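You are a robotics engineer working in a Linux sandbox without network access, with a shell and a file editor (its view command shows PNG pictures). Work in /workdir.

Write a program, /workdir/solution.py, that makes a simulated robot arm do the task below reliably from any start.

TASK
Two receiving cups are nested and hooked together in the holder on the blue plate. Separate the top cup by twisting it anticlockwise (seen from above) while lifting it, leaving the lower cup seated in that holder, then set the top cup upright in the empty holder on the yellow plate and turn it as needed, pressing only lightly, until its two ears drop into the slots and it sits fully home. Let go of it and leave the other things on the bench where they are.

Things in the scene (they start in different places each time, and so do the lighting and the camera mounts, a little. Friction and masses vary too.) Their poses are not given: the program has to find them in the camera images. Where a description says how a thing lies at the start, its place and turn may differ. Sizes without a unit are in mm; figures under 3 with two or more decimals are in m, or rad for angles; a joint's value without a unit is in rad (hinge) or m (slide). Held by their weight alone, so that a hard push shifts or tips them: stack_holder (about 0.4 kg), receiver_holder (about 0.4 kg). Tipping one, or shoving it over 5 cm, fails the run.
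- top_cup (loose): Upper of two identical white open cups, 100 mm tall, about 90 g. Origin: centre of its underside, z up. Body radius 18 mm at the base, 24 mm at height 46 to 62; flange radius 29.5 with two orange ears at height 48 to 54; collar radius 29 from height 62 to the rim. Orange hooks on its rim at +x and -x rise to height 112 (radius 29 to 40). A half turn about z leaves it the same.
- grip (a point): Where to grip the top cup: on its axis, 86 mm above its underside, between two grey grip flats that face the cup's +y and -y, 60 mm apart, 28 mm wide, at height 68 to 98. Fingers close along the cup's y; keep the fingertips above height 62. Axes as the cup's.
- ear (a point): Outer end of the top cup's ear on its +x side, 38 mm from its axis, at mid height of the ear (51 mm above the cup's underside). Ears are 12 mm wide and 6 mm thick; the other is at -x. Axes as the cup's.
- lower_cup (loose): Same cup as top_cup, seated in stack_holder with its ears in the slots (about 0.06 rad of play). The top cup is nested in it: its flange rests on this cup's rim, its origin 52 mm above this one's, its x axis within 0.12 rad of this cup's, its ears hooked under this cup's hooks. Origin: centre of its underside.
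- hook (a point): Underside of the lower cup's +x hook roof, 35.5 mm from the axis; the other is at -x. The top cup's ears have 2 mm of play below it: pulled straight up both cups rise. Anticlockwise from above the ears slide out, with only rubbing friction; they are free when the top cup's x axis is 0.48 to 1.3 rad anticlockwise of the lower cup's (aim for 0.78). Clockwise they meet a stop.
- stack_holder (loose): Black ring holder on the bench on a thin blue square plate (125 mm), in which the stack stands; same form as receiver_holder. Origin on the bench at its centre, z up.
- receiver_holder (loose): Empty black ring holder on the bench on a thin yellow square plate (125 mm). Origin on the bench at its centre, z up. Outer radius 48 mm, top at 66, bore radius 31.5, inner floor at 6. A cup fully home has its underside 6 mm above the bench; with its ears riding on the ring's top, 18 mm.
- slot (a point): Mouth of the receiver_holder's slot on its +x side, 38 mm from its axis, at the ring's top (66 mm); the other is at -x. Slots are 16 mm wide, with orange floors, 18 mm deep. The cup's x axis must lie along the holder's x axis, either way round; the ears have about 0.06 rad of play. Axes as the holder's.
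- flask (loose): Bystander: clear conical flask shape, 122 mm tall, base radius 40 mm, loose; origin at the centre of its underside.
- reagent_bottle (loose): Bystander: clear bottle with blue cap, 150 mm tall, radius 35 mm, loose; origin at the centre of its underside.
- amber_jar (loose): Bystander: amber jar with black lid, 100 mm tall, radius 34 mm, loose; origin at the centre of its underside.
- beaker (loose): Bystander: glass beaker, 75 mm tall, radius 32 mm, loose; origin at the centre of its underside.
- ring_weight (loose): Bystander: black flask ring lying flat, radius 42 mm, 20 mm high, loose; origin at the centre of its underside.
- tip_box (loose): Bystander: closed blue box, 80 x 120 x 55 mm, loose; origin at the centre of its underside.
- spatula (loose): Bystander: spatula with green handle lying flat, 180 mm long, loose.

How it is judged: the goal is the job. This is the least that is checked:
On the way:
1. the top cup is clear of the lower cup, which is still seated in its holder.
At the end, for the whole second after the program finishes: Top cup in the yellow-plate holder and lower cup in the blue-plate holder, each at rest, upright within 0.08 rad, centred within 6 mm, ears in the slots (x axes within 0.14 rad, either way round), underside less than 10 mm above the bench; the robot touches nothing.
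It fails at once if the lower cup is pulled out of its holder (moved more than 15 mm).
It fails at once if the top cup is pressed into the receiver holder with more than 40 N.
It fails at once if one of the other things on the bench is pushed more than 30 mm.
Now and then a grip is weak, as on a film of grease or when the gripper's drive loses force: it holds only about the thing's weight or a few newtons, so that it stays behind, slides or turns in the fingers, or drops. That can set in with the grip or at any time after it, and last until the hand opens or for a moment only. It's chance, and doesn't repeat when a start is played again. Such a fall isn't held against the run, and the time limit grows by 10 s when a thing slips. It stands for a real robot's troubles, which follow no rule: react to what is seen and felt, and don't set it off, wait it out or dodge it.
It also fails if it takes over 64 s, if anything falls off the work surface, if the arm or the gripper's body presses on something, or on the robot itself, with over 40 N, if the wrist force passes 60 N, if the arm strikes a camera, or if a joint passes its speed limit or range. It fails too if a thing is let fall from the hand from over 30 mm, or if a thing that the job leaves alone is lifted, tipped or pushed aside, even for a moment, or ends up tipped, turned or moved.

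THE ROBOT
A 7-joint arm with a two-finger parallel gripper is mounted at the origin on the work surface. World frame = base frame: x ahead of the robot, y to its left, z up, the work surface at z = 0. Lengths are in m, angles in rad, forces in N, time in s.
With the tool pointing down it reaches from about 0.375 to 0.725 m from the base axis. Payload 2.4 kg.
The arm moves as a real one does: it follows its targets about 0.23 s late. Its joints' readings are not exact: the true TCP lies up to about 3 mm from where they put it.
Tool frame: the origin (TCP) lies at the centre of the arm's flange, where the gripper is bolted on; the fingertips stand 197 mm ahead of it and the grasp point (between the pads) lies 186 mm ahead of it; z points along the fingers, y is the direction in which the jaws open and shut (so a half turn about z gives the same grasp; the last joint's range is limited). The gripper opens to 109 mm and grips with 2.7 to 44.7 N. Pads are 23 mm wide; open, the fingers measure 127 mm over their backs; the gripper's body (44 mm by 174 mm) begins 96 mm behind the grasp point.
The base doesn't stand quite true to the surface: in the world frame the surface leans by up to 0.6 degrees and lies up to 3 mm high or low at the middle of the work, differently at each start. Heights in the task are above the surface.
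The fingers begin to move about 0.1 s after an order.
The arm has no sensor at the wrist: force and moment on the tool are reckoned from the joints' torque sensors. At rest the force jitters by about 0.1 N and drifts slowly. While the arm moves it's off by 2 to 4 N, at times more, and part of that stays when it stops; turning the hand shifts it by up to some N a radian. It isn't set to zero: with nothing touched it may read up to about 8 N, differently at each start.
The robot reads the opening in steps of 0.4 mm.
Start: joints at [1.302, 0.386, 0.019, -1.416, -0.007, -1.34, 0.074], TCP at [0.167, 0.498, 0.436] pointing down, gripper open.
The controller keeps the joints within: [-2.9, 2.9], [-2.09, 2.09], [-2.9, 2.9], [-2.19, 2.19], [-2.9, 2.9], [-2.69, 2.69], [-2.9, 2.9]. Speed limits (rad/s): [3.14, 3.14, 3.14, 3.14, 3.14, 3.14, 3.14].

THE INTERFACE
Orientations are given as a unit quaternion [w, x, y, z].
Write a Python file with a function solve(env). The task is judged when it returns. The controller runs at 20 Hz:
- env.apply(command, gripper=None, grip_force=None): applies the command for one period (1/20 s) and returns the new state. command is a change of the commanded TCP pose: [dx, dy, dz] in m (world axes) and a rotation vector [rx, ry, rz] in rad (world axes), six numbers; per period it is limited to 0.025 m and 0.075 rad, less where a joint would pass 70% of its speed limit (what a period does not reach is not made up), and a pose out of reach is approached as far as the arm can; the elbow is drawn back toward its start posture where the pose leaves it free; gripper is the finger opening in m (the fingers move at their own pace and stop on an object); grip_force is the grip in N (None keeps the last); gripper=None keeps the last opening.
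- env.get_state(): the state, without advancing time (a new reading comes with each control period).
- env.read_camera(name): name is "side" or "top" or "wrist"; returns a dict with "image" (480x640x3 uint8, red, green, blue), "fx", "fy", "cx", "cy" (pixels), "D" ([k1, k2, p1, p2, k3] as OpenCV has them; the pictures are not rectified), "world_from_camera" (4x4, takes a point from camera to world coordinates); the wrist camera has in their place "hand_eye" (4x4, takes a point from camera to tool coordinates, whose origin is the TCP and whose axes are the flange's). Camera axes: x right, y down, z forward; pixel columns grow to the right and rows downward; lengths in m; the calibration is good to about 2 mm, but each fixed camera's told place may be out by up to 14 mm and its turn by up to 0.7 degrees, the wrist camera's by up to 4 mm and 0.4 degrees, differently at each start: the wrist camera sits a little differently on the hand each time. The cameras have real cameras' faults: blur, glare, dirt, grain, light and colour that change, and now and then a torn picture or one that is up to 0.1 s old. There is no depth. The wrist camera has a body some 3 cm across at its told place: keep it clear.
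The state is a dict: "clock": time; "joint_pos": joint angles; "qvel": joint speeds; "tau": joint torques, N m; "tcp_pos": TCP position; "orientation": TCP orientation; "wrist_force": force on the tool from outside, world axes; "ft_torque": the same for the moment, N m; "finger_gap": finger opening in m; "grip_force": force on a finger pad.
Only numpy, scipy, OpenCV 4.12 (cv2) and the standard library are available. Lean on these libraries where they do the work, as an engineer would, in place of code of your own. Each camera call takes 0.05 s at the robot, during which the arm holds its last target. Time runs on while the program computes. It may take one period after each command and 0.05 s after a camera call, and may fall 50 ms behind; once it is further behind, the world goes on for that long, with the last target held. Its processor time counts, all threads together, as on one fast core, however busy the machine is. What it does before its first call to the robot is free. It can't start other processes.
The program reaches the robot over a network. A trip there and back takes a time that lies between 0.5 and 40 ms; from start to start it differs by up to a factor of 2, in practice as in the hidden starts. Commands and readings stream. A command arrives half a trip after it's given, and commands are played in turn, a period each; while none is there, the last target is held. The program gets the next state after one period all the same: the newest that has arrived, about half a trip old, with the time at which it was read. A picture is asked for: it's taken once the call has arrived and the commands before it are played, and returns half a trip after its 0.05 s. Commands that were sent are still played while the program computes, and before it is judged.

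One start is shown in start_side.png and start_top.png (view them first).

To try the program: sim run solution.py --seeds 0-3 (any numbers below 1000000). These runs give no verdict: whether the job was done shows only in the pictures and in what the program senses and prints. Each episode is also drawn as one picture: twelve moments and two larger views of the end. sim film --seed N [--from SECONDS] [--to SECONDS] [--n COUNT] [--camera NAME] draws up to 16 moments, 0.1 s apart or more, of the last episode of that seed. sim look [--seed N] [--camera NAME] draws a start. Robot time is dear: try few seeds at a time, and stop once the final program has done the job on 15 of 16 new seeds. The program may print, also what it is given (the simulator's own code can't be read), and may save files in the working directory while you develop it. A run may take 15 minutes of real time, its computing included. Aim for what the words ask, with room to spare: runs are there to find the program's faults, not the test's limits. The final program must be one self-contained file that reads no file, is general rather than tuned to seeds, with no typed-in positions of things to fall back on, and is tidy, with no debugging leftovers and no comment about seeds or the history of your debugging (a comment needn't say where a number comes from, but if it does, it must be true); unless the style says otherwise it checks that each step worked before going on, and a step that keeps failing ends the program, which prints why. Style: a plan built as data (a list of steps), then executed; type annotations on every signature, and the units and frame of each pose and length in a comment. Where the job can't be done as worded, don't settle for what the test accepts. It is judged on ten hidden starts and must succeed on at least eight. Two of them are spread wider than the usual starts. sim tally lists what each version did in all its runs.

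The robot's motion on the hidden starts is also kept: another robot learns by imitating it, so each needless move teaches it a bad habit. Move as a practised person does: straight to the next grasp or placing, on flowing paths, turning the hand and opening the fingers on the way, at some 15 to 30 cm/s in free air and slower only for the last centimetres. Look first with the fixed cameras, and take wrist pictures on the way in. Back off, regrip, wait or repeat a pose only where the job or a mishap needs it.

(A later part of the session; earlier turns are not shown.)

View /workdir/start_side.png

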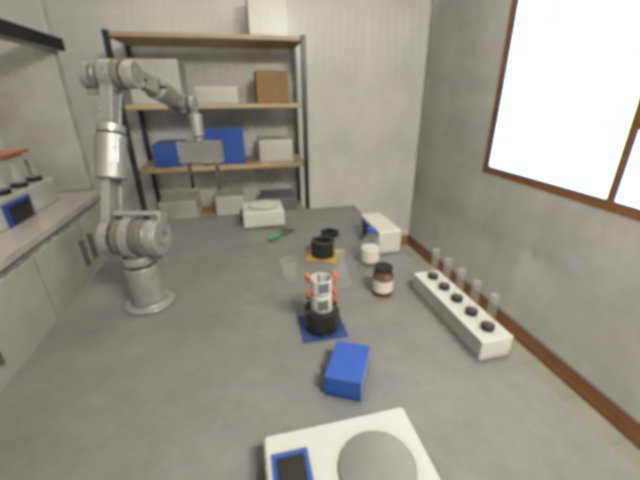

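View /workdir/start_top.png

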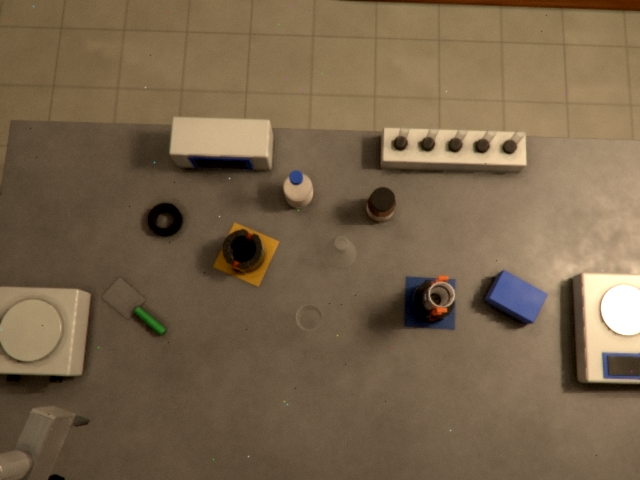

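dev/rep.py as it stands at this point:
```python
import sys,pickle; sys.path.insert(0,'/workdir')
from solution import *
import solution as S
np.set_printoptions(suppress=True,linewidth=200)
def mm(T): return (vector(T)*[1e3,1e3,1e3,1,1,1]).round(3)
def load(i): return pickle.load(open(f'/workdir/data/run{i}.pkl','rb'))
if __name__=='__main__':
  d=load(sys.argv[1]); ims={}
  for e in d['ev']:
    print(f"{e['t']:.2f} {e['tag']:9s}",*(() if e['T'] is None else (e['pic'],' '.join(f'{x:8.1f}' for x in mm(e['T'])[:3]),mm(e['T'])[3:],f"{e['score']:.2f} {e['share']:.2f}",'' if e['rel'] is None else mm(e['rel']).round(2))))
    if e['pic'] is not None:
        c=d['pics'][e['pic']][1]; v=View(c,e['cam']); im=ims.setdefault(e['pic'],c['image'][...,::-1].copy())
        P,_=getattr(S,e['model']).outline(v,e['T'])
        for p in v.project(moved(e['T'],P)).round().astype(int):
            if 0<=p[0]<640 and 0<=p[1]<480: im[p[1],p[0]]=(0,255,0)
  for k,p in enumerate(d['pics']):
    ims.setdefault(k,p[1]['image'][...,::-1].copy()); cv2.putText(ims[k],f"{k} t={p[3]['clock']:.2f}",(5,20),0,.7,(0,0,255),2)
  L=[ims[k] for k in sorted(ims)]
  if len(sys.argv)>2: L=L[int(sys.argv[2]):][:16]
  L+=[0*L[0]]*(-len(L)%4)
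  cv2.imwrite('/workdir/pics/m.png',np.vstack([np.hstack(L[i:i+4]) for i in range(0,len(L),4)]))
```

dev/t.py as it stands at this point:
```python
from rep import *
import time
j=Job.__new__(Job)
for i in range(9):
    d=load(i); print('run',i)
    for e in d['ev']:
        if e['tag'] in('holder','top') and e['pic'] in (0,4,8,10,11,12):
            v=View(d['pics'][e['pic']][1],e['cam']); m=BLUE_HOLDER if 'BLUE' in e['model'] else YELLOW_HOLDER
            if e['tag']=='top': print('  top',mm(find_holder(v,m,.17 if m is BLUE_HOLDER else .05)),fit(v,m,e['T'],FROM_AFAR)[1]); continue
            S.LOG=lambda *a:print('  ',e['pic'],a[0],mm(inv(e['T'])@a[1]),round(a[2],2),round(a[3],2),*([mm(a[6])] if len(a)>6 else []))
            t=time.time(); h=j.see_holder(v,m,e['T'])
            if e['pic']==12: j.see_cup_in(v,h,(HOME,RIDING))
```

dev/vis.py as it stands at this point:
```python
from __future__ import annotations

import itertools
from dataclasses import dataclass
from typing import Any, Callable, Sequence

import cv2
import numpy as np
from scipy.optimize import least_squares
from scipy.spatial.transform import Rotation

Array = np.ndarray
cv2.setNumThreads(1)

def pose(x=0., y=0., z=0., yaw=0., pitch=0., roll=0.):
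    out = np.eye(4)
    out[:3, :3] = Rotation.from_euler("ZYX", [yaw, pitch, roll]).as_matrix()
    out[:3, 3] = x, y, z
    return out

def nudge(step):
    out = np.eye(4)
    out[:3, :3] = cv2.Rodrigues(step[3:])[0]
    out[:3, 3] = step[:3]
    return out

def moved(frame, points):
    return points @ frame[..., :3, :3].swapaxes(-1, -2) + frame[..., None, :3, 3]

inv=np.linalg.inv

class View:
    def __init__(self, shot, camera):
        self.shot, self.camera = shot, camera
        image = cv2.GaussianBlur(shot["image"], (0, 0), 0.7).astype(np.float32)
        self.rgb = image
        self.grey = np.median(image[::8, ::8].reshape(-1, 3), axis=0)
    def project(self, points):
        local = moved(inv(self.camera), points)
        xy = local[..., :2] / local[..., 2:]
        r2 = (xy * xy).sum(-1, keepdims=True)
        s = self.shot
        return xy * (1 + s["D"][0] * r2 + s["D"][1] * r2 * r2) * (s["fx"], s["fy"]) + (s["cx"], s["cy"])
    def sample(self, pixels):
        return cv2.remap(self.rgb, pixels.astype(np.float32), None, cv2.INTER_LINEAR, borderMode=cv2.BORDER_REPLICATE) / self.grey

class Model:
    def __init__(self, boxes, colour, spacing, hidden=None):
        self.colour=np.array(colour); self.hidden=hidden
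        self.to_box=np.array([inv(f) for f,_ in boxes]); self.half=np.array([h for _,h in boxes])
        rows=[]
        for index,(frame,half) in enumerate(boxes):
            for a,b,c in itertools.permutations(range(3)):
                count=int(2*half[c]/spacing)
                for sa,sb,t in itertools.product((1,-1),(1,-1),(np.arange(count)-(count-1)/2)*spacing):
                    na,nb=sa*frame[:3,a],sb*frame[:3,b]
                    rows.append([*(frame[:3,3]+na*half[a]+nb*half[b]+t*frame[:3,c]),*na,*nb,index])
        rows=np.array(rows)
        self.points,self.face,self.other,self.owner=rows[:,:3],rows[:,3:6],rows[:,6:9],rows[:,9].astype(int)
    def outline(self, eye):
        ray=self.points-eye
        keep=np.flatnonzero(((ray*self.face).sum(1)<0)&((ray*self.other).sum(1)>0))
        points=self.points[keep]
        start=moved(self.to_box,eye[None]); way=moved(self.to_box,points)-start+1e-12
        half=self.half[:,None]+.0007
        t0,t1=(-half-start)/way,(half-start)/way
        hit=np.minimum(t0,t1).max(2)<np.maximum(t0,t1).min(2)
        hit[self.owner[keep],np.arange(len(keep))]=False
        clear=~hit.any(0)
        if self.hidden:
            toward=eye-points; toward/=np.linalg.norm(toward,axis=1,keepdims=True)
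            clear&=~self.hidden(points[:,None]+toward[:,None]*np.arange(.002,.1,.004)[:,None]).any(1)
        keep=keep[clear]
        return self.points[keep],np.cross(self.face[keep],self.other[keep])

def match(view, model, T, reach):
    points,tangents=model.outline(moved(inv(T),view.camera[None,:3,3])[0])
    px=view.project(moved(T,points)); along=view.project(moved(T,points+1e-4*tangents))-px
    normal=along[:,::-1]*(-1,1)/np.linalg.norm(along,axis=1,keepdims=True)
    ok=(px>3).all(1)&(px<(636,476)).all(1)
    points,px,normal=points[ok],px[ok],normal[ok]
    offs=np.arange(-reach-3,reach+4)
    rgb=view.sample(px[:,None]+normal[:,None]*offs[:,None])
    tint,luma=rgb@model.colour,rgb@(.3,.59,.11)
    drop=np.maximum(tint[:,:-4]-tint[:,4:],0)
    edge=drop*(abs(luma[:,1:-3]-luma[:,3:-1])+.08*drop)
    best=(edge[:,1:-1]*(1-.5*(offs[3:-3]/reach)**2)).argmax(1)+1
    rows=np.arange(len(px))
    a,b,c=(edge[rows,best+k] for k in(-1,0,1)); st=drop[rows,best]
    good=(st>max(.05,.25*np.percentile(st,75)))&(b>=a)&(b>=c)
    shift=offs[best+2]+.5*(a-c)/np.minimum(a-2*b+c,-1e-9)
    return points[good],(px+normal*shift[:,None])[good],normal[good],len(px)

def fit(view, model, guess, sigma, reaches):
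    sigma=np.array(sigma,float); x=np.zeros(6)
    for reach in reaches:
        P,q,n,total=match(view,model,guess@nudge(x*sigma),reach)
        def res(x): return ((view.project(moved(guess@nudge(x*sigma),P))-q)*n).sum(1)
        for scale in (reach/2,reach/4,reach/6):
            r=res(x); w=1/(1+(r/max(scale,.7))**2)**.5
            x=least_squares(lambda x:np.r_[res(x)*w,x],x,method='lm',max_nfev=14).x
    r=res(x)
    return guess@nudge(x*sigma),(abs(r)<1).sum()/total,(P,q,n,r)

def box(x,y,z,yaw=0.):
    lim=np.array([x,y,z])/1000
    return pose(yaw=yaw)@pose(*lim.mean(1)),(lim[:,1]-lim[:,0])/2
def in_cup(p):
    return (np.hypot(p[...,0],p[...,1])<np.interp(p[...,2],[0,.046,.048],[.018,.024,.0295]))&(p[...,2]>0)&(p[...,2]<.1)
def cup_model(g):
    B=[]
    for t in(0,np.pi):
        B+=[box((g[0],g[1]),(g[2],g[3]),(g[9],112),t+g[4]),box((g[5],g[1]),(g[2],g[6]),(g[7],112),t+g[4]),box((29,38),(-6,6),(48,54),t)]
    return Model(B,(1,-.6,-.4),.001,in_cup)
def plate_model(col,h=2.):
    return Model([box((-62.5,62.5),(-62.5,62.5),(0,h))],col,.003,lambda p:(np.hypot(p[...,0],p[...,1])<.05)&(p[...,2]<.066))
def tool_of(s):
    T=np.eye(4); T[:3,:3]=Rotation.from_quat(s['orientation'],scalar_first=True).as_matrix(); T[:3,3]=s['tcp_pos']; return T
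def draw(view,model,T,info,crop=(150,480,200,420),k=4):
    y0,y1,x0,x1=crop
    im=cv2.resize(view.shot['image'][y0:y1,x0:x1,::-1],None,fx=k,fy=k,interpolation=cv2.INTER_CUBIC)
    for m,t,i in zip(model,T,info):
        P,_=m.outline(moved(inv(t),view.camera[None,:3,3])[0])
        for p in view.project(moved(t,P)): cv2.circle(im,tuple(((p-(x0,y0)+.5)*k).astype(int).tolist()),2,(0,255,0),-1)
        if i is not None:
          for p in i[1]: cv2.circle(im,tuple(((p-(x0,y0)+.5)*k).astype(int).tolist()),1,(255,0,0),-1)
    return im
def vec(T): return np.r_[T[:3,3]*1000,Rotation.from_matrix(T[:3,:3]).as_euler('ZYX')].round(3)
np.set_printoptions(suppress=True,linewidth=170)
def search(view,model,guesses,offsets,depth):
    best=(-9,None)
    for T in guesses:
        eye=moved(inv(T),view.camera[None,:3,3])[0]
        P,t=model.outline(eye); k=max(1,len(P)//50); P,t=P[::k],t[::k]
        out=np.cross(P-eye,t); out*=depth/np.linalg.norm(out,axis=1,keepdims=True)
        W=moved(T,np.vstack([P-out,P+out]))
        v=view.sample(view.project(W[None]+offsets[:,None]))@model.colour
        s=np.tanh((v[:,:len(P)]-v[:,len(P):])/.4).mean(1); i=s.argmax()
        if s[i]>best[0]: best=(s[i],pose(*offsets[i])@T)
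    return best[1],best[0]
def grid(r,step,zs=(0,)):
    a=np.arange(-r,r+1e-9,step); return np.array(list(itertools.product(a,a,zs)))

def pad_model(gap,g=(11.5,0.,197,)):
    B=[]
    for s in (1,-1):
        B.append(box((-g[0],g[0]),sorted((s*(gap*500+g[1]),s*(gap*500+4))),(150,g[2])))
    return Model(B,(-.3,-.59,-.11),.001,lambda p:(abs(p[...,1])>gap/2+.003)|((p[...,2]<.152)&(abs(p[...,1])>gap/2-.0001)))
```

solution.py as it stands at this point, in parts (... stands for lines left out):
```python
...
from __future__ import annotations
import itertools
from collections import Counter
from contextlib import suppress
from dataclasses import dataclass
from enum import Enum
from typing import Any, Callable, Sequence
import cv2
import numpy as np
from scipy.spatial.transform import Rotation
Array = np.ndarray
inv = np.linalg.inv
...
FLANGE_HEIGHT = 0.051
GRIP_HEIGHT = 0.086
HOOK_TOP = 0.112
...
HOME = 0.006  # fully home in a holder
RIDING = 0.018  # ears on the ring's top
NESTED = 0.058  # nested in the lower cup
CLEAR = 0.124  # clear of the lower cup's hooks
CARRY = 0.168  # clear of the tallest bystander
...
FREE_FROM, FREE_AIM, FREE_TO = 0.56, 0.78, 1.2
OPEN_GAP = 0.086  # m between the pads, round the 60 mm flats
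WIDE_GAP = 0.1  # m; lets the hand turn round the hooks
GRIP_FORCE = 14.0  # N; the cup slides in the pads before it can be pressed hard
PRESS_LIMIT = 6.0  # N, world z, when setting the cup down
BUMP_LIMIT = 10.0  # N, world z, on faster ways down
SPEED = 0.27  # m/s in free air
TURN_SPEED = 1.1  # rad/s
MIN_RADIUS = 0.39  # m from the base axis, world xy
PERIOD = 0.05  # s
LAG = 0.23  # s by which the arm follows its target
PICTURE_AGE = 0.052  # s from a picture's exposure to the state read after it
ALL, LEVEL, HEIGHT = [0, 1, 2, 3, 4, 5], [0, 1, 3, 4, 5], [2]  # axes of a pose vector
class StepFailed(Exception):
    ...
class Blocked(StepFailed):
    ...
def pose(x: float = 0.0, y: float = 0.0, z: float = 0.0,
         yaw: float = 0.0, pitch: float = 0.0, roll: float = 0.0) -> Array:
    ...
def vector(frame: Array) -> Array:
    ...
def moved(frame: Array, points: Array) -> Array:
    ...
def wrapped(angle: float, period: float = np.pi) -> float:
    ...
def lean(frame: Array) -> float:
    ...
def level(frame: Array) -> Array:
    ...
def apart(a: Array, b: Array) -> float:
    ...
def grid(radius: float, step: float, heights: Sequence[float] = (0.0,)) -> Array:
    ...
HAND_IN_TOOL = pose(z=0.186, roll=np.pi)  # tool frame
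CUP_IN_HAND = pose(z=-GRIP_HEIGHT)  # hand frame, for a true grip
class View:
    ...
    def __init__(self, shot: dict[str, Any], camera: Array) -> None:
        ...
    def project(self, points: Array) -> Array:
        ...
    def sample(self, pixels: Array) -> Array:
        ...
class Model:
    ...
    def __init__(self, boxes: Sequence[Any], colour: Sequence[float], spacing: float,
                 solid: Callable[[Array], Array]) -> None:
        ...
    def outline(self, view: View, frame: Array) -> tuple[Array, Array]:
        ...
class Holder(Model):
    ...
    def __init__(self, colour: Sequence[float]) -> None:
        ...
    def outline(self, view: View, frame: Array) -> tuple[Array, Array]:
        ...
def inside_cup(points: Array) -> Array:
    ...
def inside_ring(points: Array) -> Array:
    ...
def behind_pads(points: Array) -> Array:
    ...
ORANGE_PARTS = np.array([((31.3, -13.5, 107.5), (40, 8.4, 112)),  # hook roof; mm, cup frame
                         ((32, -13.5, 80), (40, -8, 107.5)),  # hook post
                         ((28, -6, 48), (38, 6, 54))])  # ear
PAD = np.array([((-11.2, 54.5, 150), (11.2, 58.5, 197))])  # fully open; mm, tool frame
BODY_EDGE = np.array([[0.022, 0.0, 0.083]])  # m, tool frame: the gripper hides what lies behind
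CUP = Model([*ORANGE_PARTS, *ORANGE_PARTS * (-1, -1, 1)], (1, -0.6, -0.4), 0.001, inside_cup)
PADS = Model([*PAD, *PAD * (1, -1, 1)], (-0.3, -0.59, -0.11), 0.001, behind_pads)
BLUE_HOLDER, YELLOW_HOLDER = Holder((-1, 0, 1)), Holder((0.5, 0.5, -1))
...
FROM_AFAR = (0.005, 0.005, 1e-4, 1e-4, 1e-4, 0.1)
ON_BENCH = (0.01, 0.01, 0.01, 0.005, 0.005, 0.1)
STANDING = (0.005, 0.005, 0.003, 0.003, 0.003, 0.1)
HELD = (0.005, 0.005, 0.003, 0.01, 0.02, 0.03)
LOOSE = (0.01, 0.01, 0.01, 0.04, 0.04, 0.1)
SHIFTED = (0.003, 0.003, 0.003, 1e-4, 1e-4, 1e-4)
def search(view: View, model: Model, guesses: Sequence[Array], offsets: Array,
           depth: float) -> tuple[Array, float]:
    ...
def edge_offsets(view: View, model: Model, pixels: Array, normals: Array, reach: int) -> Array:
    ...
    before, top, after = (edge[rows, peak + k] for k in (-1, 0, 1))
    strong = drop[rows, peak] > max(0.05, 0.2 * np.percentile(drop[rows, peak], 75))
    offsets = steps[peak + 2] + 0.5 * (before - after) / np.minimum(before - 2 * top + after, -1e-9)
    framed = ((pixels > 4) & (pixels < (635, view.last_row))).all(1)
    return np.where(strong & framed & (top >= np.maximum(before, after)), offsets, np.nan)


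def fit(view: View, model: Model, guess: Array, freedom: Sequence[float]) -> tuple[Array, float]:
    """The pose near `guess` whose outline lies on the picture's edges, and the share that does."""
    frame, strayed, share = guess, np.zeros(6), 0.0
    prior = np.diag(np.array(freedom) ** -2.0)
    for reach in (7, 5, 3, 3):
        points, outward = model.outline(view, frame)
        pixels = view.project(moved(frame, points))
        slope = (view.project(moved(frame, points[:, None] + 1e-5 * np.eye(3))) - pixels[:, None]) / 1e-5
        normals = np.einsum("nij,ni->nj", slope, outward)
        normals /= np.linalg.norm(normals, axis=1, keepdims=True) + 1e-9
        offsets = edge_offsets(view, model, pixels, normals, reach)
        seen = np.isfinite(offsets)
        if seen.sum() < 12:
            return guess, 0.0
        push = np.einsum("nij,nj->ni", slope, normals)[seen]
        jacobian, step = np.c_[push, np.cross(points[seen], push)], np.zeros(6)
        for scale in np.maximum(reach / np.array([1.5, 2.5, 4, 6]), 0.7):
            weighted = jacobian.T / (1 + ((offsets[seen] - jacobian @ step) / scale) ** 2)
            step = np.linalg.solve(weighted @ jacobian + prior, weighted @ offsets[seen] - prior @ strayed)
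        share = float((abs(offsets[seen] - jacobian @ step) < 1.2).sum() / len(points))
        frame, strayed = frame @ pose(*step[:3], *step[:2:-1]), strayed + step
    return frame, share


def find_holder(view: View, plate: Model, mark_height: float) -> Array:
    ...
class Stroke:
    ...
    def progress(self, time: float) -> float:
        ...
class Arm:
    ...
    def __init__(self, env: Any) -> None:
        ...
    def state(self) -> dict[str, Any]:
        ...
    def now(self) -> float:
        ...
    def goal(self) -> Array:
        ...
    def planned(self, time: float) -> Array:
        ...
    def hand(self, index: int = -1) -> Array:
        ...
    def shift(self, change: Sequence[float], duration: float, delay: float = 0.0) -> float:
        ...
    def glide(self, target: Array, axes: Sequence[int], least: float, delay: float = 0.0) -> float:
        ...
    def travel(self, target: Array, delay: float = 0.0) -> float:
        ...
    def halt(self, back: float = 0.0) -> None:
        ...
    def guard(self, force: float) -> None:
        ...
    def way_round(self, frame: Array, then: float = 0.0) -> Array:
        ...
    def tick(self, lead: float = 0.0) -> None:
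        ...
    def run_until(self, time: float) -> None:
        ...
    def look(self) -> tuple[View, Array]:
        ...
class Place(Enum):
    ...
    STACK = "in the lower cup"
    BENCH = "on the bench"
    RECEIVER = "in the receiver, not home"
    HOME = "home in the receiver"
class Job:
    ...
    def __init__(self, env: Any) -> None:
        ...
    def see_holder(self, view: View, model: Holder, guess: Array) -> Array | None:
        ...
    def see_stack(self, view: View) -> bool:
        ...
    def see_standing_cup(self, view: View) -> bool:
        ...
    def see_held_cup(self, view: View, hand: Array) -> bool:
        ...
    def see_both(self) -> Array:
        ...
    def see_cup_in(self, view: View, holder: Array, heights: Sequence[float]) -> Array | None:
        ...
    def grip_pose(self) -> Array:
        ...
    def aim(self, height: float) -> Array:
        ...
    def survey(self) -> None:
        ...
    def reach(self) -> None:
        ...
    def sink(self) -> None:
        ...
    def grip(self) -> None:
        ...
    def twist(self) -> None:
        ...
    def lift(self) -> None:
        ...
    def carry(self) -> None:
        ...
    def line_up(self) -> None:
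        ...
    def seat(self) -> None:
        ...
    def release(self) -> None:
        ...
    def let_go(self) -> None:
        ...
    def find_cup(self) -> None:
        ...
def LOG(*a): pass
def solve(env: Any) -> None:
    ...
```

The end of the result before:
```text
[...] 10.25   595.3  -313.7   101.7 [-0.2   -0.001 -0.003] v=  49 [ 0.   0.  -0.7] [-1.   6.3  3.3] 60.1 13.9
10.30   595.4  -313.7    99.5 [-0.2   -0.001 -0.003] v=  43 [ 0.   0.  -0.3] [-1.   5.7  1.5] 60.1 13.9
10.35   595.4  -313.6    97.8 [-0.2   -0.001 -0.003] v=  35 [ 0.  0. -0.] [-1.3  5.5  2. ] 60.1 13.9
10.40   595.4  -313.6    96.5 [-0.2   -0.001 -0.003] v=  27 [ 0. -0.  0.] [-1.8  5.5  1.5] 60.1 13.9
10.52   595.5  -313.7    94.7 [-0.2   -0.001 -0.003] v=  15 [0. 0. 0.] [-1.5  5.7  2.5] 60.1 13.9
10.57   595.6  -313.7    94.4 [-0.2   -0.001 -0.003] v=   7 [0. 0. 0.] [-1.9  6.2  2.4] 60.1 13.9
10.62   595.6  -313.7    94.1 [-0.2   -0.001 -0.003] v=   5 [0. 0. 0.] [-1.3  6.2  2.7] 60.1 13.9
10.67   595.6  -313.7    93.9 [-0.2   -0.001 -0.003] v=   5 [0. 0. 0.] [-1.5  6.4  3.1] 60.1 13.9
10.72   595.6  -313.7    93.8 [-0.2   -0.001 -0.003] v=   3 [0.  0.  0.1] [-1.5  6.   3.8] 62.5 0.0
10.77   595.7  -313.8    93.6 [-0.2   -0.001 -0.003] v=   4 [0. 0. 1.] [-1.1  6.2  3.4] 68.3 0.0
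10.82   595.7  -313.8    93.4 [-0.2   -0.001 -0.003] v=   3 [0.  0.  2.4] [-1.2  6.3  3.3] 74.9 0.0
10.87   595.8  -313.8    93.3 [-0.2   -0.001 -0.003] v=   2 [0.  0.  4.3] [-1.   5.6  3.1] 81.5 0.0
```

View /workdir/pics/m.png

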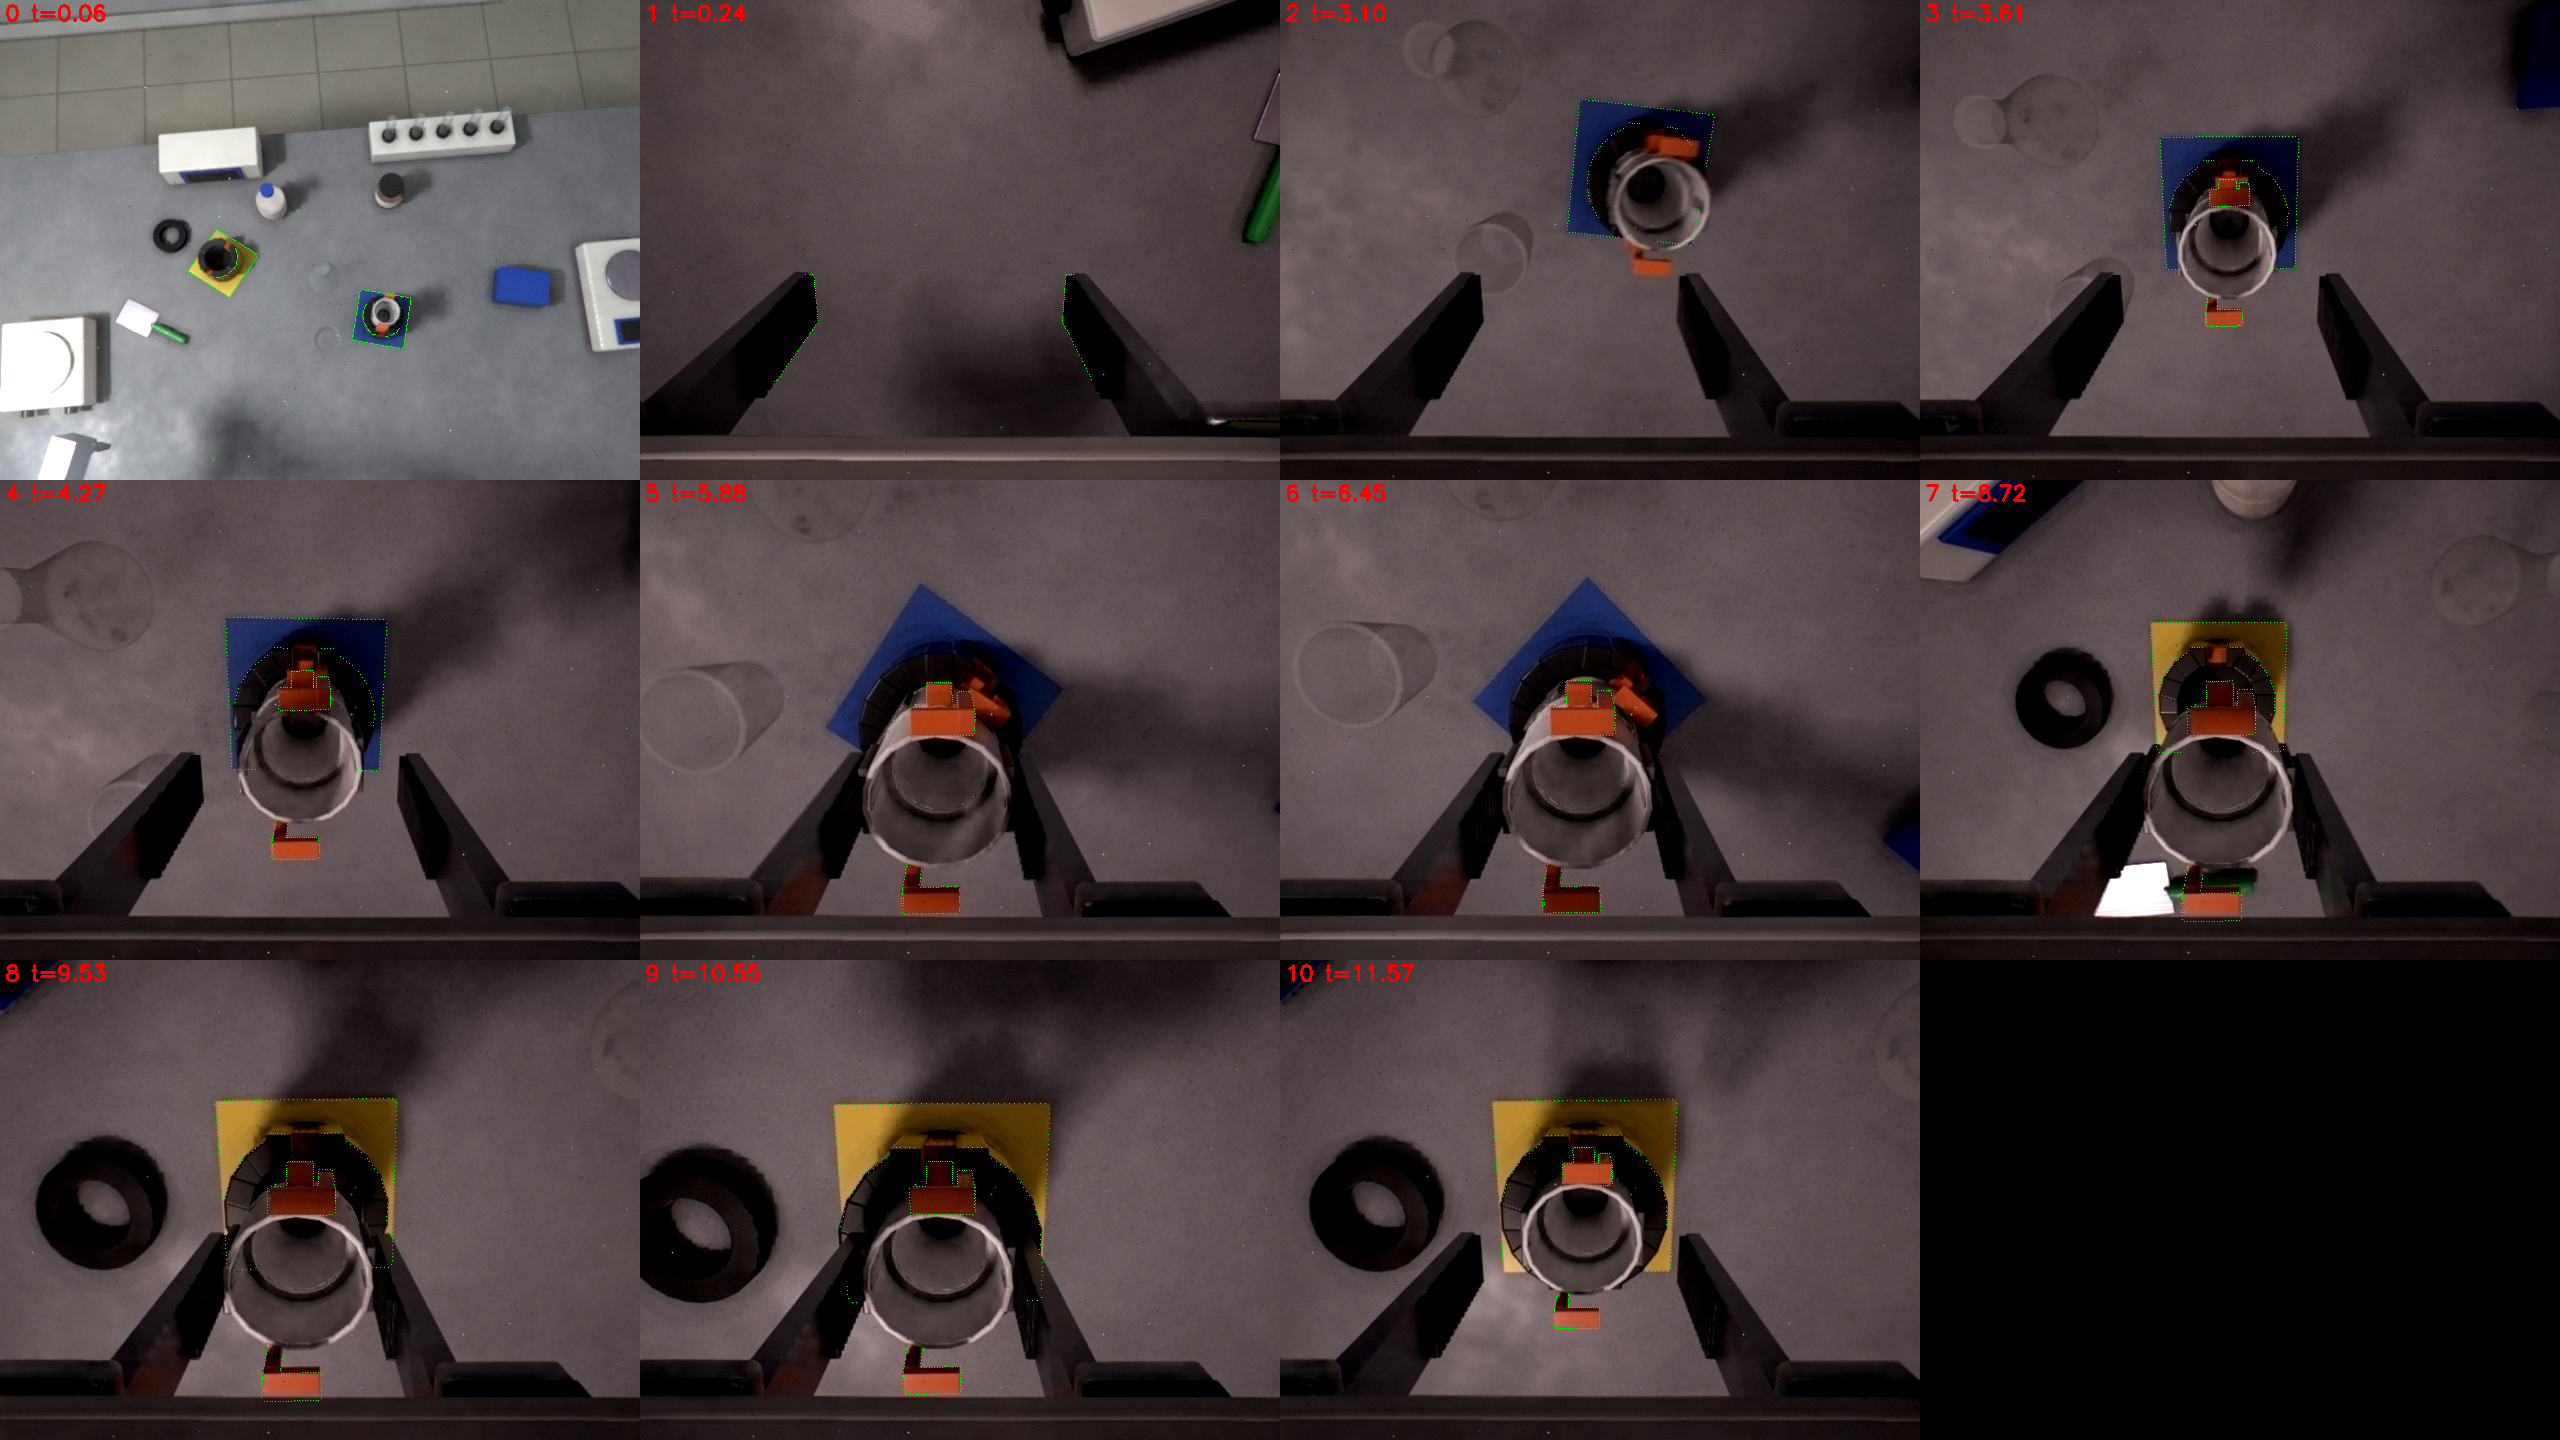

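```bash
cd /workdir; cat > dev/t.py <<'E'
from rep import *
def tool(s):
    T=np.eye(4); T[:3,:3]=Rotation.from_quat(s['orientation'],scalar_first=True).as_matrix(); T[:3,3]=s['tcp_pos']; return T
for i in range(9,17):
    d=load(i); s0=d['pics'][0][2]; T=tool(s0); t=[];C=[];M=[]
    for s,c,g in d['log']:
        T=T.copy(); T[:3,3]+=c[:3]; T[:3,:3]=Rotation.from_rotvec(c[3:]).as_matrix()@T[:3,:3]
        t.append(s['clock']); C.append((T@HAND_IN_TOOL@pose(z=-.035))[:3,3]); M.append((tool(s)@HAND_IN_TOOL@pose(z=-.035))[:3,3])
    t,C,M=map(np.array,(t,C,M)); ev={e['tag']:e['t'] for e in d['ev']}
    Cd=np.array([np.interp(t-.235,t,C[:,k]) for k in range(3)]).T; E=(M-Cd)*1e3
    print(i,'start',((tool(s0)[:3,3]-[.167,.498,.436])*1e3).round(1))
    for nm,a,b in (('sink',ev['step sink'],ev['step twist']),('seat',ev['step line_up'],ev['step line_up']+2.3)):
        k=np.flatnonzero((t>a)&(t<b))[::3]
        for ax in range(2): print('   ',nm,'xy'[ax],' '.join(f'{x:5.1f}' for x in E[k,ax]))
E
python3 dev/t.py
```

```text
9 start [-2.3  1.5 -1.7]
    sink x   2.3   1.7   1.8   2.1   2.4   1.7   1.2   2.0
    sink y  -3.3  -1.8  -1.7  -2.1  -2.1  -1.2  -1.0  -2.2
    seat x   1.2   2.9   2.5   3.8   3.0   3.4   2.8   2.5   2.4   2.5   2.3   2.1   2.0   3.5
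    seat y  -0.0  -1.7  -1.9  -3.0  -2.3  -2.6  -2.5  -2.6  -2.8  -2.6  -2.6  -2.6  -2.5  -2.5
10 start [-0.2  0.1 -2.7]
    sink x   1.4   1.9   1.7   1.6   1.6   1.3   1.2   1.3
    sink y   2.2  -0.9   0.0  -0.6  -1.1  -1.2  -1.0  -0.9
    seat x  -1.7   1.0   1.1   1.0   1.2   1.2   1.0   1.2   1.0   0.8   0.7   0.6   0.7   0.8
    seat y  -3.6  -1.3  -1.1  -0.9  -1.1  -1.3  -2.2  -2.7  -1.8  -1.3  -1.4  -1.4  -1.4  -1.4
11 start [-1.6 -0.  -1.4]
    sink x   3.1   2.0   2.0   1.9   2.2   1.8   2.0   1.8
    sink y  -0.7   0.3   0.6  -0.5  -0.8  -1.3  -1.0  -1.0
    seat x  -0.6   2.2   2.0   1.7   3.0   2.5   1.9   1.5   1.2   1.4   1.3   1.6   1.8   3.6
    seat y  -6.6  -2.4  -1.0  -0.1  -1.9  -1.5  -1.3  -0.6  -0.1  -0.4  -0.9  -1.3  -1.5  -0.3
12 start [-0.2  0.2 -0.4]
    sink x  -2.6   0.6  -1.1  -0.8   0.5  -0.0  -0.2  -0.3
    sink y  -1.5   0.7   1.4   0.8  -0.7  -0.9  -1.0  -1.1
    seat x  -0.9   0.2   0.5   0.8   1.3   1.1   0.5   0.1  -0.1  -0.3  -0.5   0.1  -0.0
    seat y   2.0  -0.1   0.2   1.6   2.0   2.1   1.7   0.2  -0.6  -0.8  -1.0  -1.6  -1.8
13 start [-2.5  1.  -0.4]
    sink x   1.7   1.4   0.8   1.6   1.9   2.1   1.2   1.9
    sink y  -2.1  -1.0   1.4  -0.5  -1.5  -2.0  -2.4  -2.1
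    seat x   2.8   2.4   2.2   2.1   3.1   2.8   3.1   2.6   2.5   2.4   2.1   2.0   2.0   2.0
    seat y   1.6  -1.3  -1.5  -1.6  -1.8  -1.5  -1.6  -1.5  -1.6  -1.6  -1.8  -1.9  -2.0  -2.0
14 start [-0.1  0.2 -0.4]
    sink x  -0.3   0.5   0.7   0.2   0.2  -0.2  -0.3  -0.3
    sink y  -0.7  -0.1   1.4  -0.4  -1.2  -1.2  -1.2  -1.3
    seat x  -2.1   1.0   1.1   1.6   1.0   1.2   0.7   0.6   0.6   0.4   0.3   0.2   0.2   0.2
    seat y  -3.9  -1.8  -1.5  -1.5  -1.1  -1.2  -1.3  -1.4  -1.4  -1.3  -1.3  -1.4  -1.4  -1.4
15 start [-2.2  1.5 -1.7]
    sink x   2.4   2.2   1.0   2.3   2.8   2.8   2.5   2.8
    sink y   0.0  -1.2   0.0  -1.3  -1.8  -2.3  -2.2  -2.3
    seat x  -1.1   2.9   2.9   3.1   2.9   3.1   2.7   2.6   2.6   2.5   2.4   2.3   2.3   2.3
    seat y  -1.3  -2.5  -2.1  -2.0  -2.5  -2.3  -2.2  -2.4  -2.5  -2.5  -2.4  -2.4  -2.5  -2.5
16 start [-2.5  0.9 -0.4]
    sink x   0.7   3.3   2.4   2.5   2.4   2.6   2.5   2.5
    sink y  -3.4  -1.2  -1.4  -1.6  -2.1  -2.1  -2.0  -2.2
    seat x   3.0   2.8   3.1   2.9   3.1   2.9   2.7   2.8   2.8   3.0   2.8   2.7   2.8   2.9
    seat y  -3.2  -2.7  -2.2  -2.0  -2.5  -2.3  -2.3  -2.3  -2.2  -2.0  -2.1  -2.1  -2.1  -2.1
```

```bash
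cd /workdir; python3 - <<'E'
s=open('solution.py').read()
s=s.replace('''freedom: Sequence[float]) -> tuple[Array, float]:
    """The pose near `guess` whose outline lies on the picture's edges, and the share that does."""''','''freedom: Sequence[float],
        reaches: Sequence[int] = (6, 4, 3, 3)) -> tuple[Array, float]:
    """The pose near `guess` whose outline lies on the picture's edges, and the share that does.

    Each round looks for edges within one of the `reaches` (px).
    """''').replace("for reach in (7, 5, 3, 3):","for reach in reaches:")
open('solution.py','w').write(s)
E
cat > dev/t.py <<'E'
from rep import *
def mk(mix,soft):
  def eo(view, model, pixels, normals, reach):
    steps = np.arange(-reach - 3, reach + 4)
    rgb = view.sample(pixels[:, None] + normals[:, None] * steps[:, None])
    tint, luma = rgb @ model.colour, rgb @ (0.3, 0.59, 0.11)
    if mix: tint=tint*(1+mix)/(luma+mix)
    drop = np.maximum(tint[:, :-4] - tint[:, 4:], 0)
    l=np.sqrt(luma+.05)*2 if soft else luma
    edge = drop * (abs(l[:, 1:-3] - l[:, 3:-1]) + 0.08 * drop)
    rows, peak = np.arange(len(pixels)), (edge[:, 1:-1] * (1 - 0.5 * (steps[3:-3] / reach) ** 2)).argmax(1) + 1
    before, top, after = (edge[rows, peak + k] for k in (-1, 0, 1))
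    strong = drop[rows, peak] > max(0.05, 0.2 * np.percentile(drop[rows, peak], 75))
    offsets = steps[peak + 2] + 0.5 * (before - after) / np.minimum(before - 2 * top + after, -1e-9)
    framed = ((pixels > 4) & (pixels < (635, view.last_row))).all(1)
    return np.where(strong & framed & (top >= np.maximum(before, after)), offsets, np.nan)
  return eo
runs=[]
for i in [0,1,2,4,5,6,7,*range(9,17)]:
    d=load(i); L=[]
    for e in d['ev']:
        if e['tag']=='held' and not(i<9 and e['pic']==7):
            v=View(d['pics'][e['pic']][1],e['cam']); H=e['T']@inv(e['rel']); v.last_row=v.project(moved(H@inv(HAND_IN_TOOL),BODY_EDGE))[0,1]-4; L.append((v,H))
    truth=[e for e in d['ev'] if e['tag']=='holder' and 'BLUE' in e['model']][-1]['T'][2,3]+.058-L[0][1][2,3]
    runs.append((i,L,truth))
for mix,soft,multi in ((0,0,0),(0,0,1),(1,0,0),(.5,0,0),(.5,0,1),(1,1,0),(0,1,1)):
    S.edge_offsets=mk(mix,soft); out=[];sh=[];P=[]
    for i,L,truth in runs:
        held=CUP_IN_HAND; z=[]
        for v,H in L:
            g=H@held; ray=moved(g,np.array([[.035,0,.11]]))[0]-v.eye; ray/=np.linalg.norm(ray)
            g=search(v,CUP,[g],grid(.002,.001),.0025)[0] if held is CUP_IN_HAND else g
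            c,s=max((fit(v,CUP,pose(*ray*k)@g,HELD,(4,3,3)) for k in((0,-.004,.004) if multi else (0,))),key=lambda f:f[1])
            held=inv(H)@c; z.append((held[2,3]-truth)*1e3); sh.append(s); P.append(vector(held)[4:])
        out.append(z)
    print(mix,soft,multi,'share',np.mean(sh).round(2),np.min(sh).round(2),'bias',np.mean(np.concatenate(out)).round(2),'sd',np.std(np.concatenate(out)).round(2),np.mean(P,0).round(3),'range',[round(float(np.ptp(z)),1) for z in out])
E
python3 dev/t.py
```

```text
0 0 0 share 0.71 0.5 bias 2.36 sd 2.26 [-0.008  0.013] range [1.8, 1.6, 1.5, 1.4, 2.0, 1.4, 1.8, 0.5, 0.8, 1.9, 2.2, 2.3, 1.0, 2.4, 1.2]
0 0 1 share 0.74 0.6 bias 1.64 sd 1.58 [-0.009  0.014] range [2.0, 1.6, 1.4, 1.6, 2.4, 2.7, 1.7, 0.5, 0.8, 2.0, 2.0, 1.5, 0.8, 2.6, 1.1]
1 0 0 share 0.72 0.54 bias 2.0 sd 1.55 [-0.009  0.014] range [1.9, 1.6, 1.3, 2.4, 2.2, 1.5, 1.2, 0.8, 0.5, 1.1, 1.4, 1.7, 0.8, 1.1, 0.6]
0.5 0 0 share 0.7 0.56 bias 2.19 sd 1.49 [-0.007  0.014] range [2.1, 2.3, 1.2, 1.2, 2.3, 1.6, 0.9, 0.6, 0.5, 0.9, 1.4, 2.1, 0.8, 0.6, 0.3]
0.5 0 1 share 0.72 0.58 bias 2.19 sd 1.54 [-0.006  0.014] range [2.1, 2.2, 1.3, 1.7, 1.5, 3.3, 1.5, 1.0, 0.5, 0.9, 1.4, 2.5, 0.8, 0.4, 0.3]
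1 1 0 share 0.71 0.54 bias 2.21 sd 1.58 [-0.011  0.015] range [2.3, 1.8, 1.5, 1.1, 1.7, 2.2, 1.5, 0.8, 0.8, 1.0, 1.4, 2.2, 0.9, 1.1, 0.5]
0 1 1 share 0.74 0.6 bias 1.85 sd 1.64 [-0.011  0.015] range [1.8, 1.8, 1.7, 1.7, 2.5, 2.7, 2.1, 0.6, 0.8, 2.0, 2.8, 2.4, 0.9, 2.4, 1.1]
```

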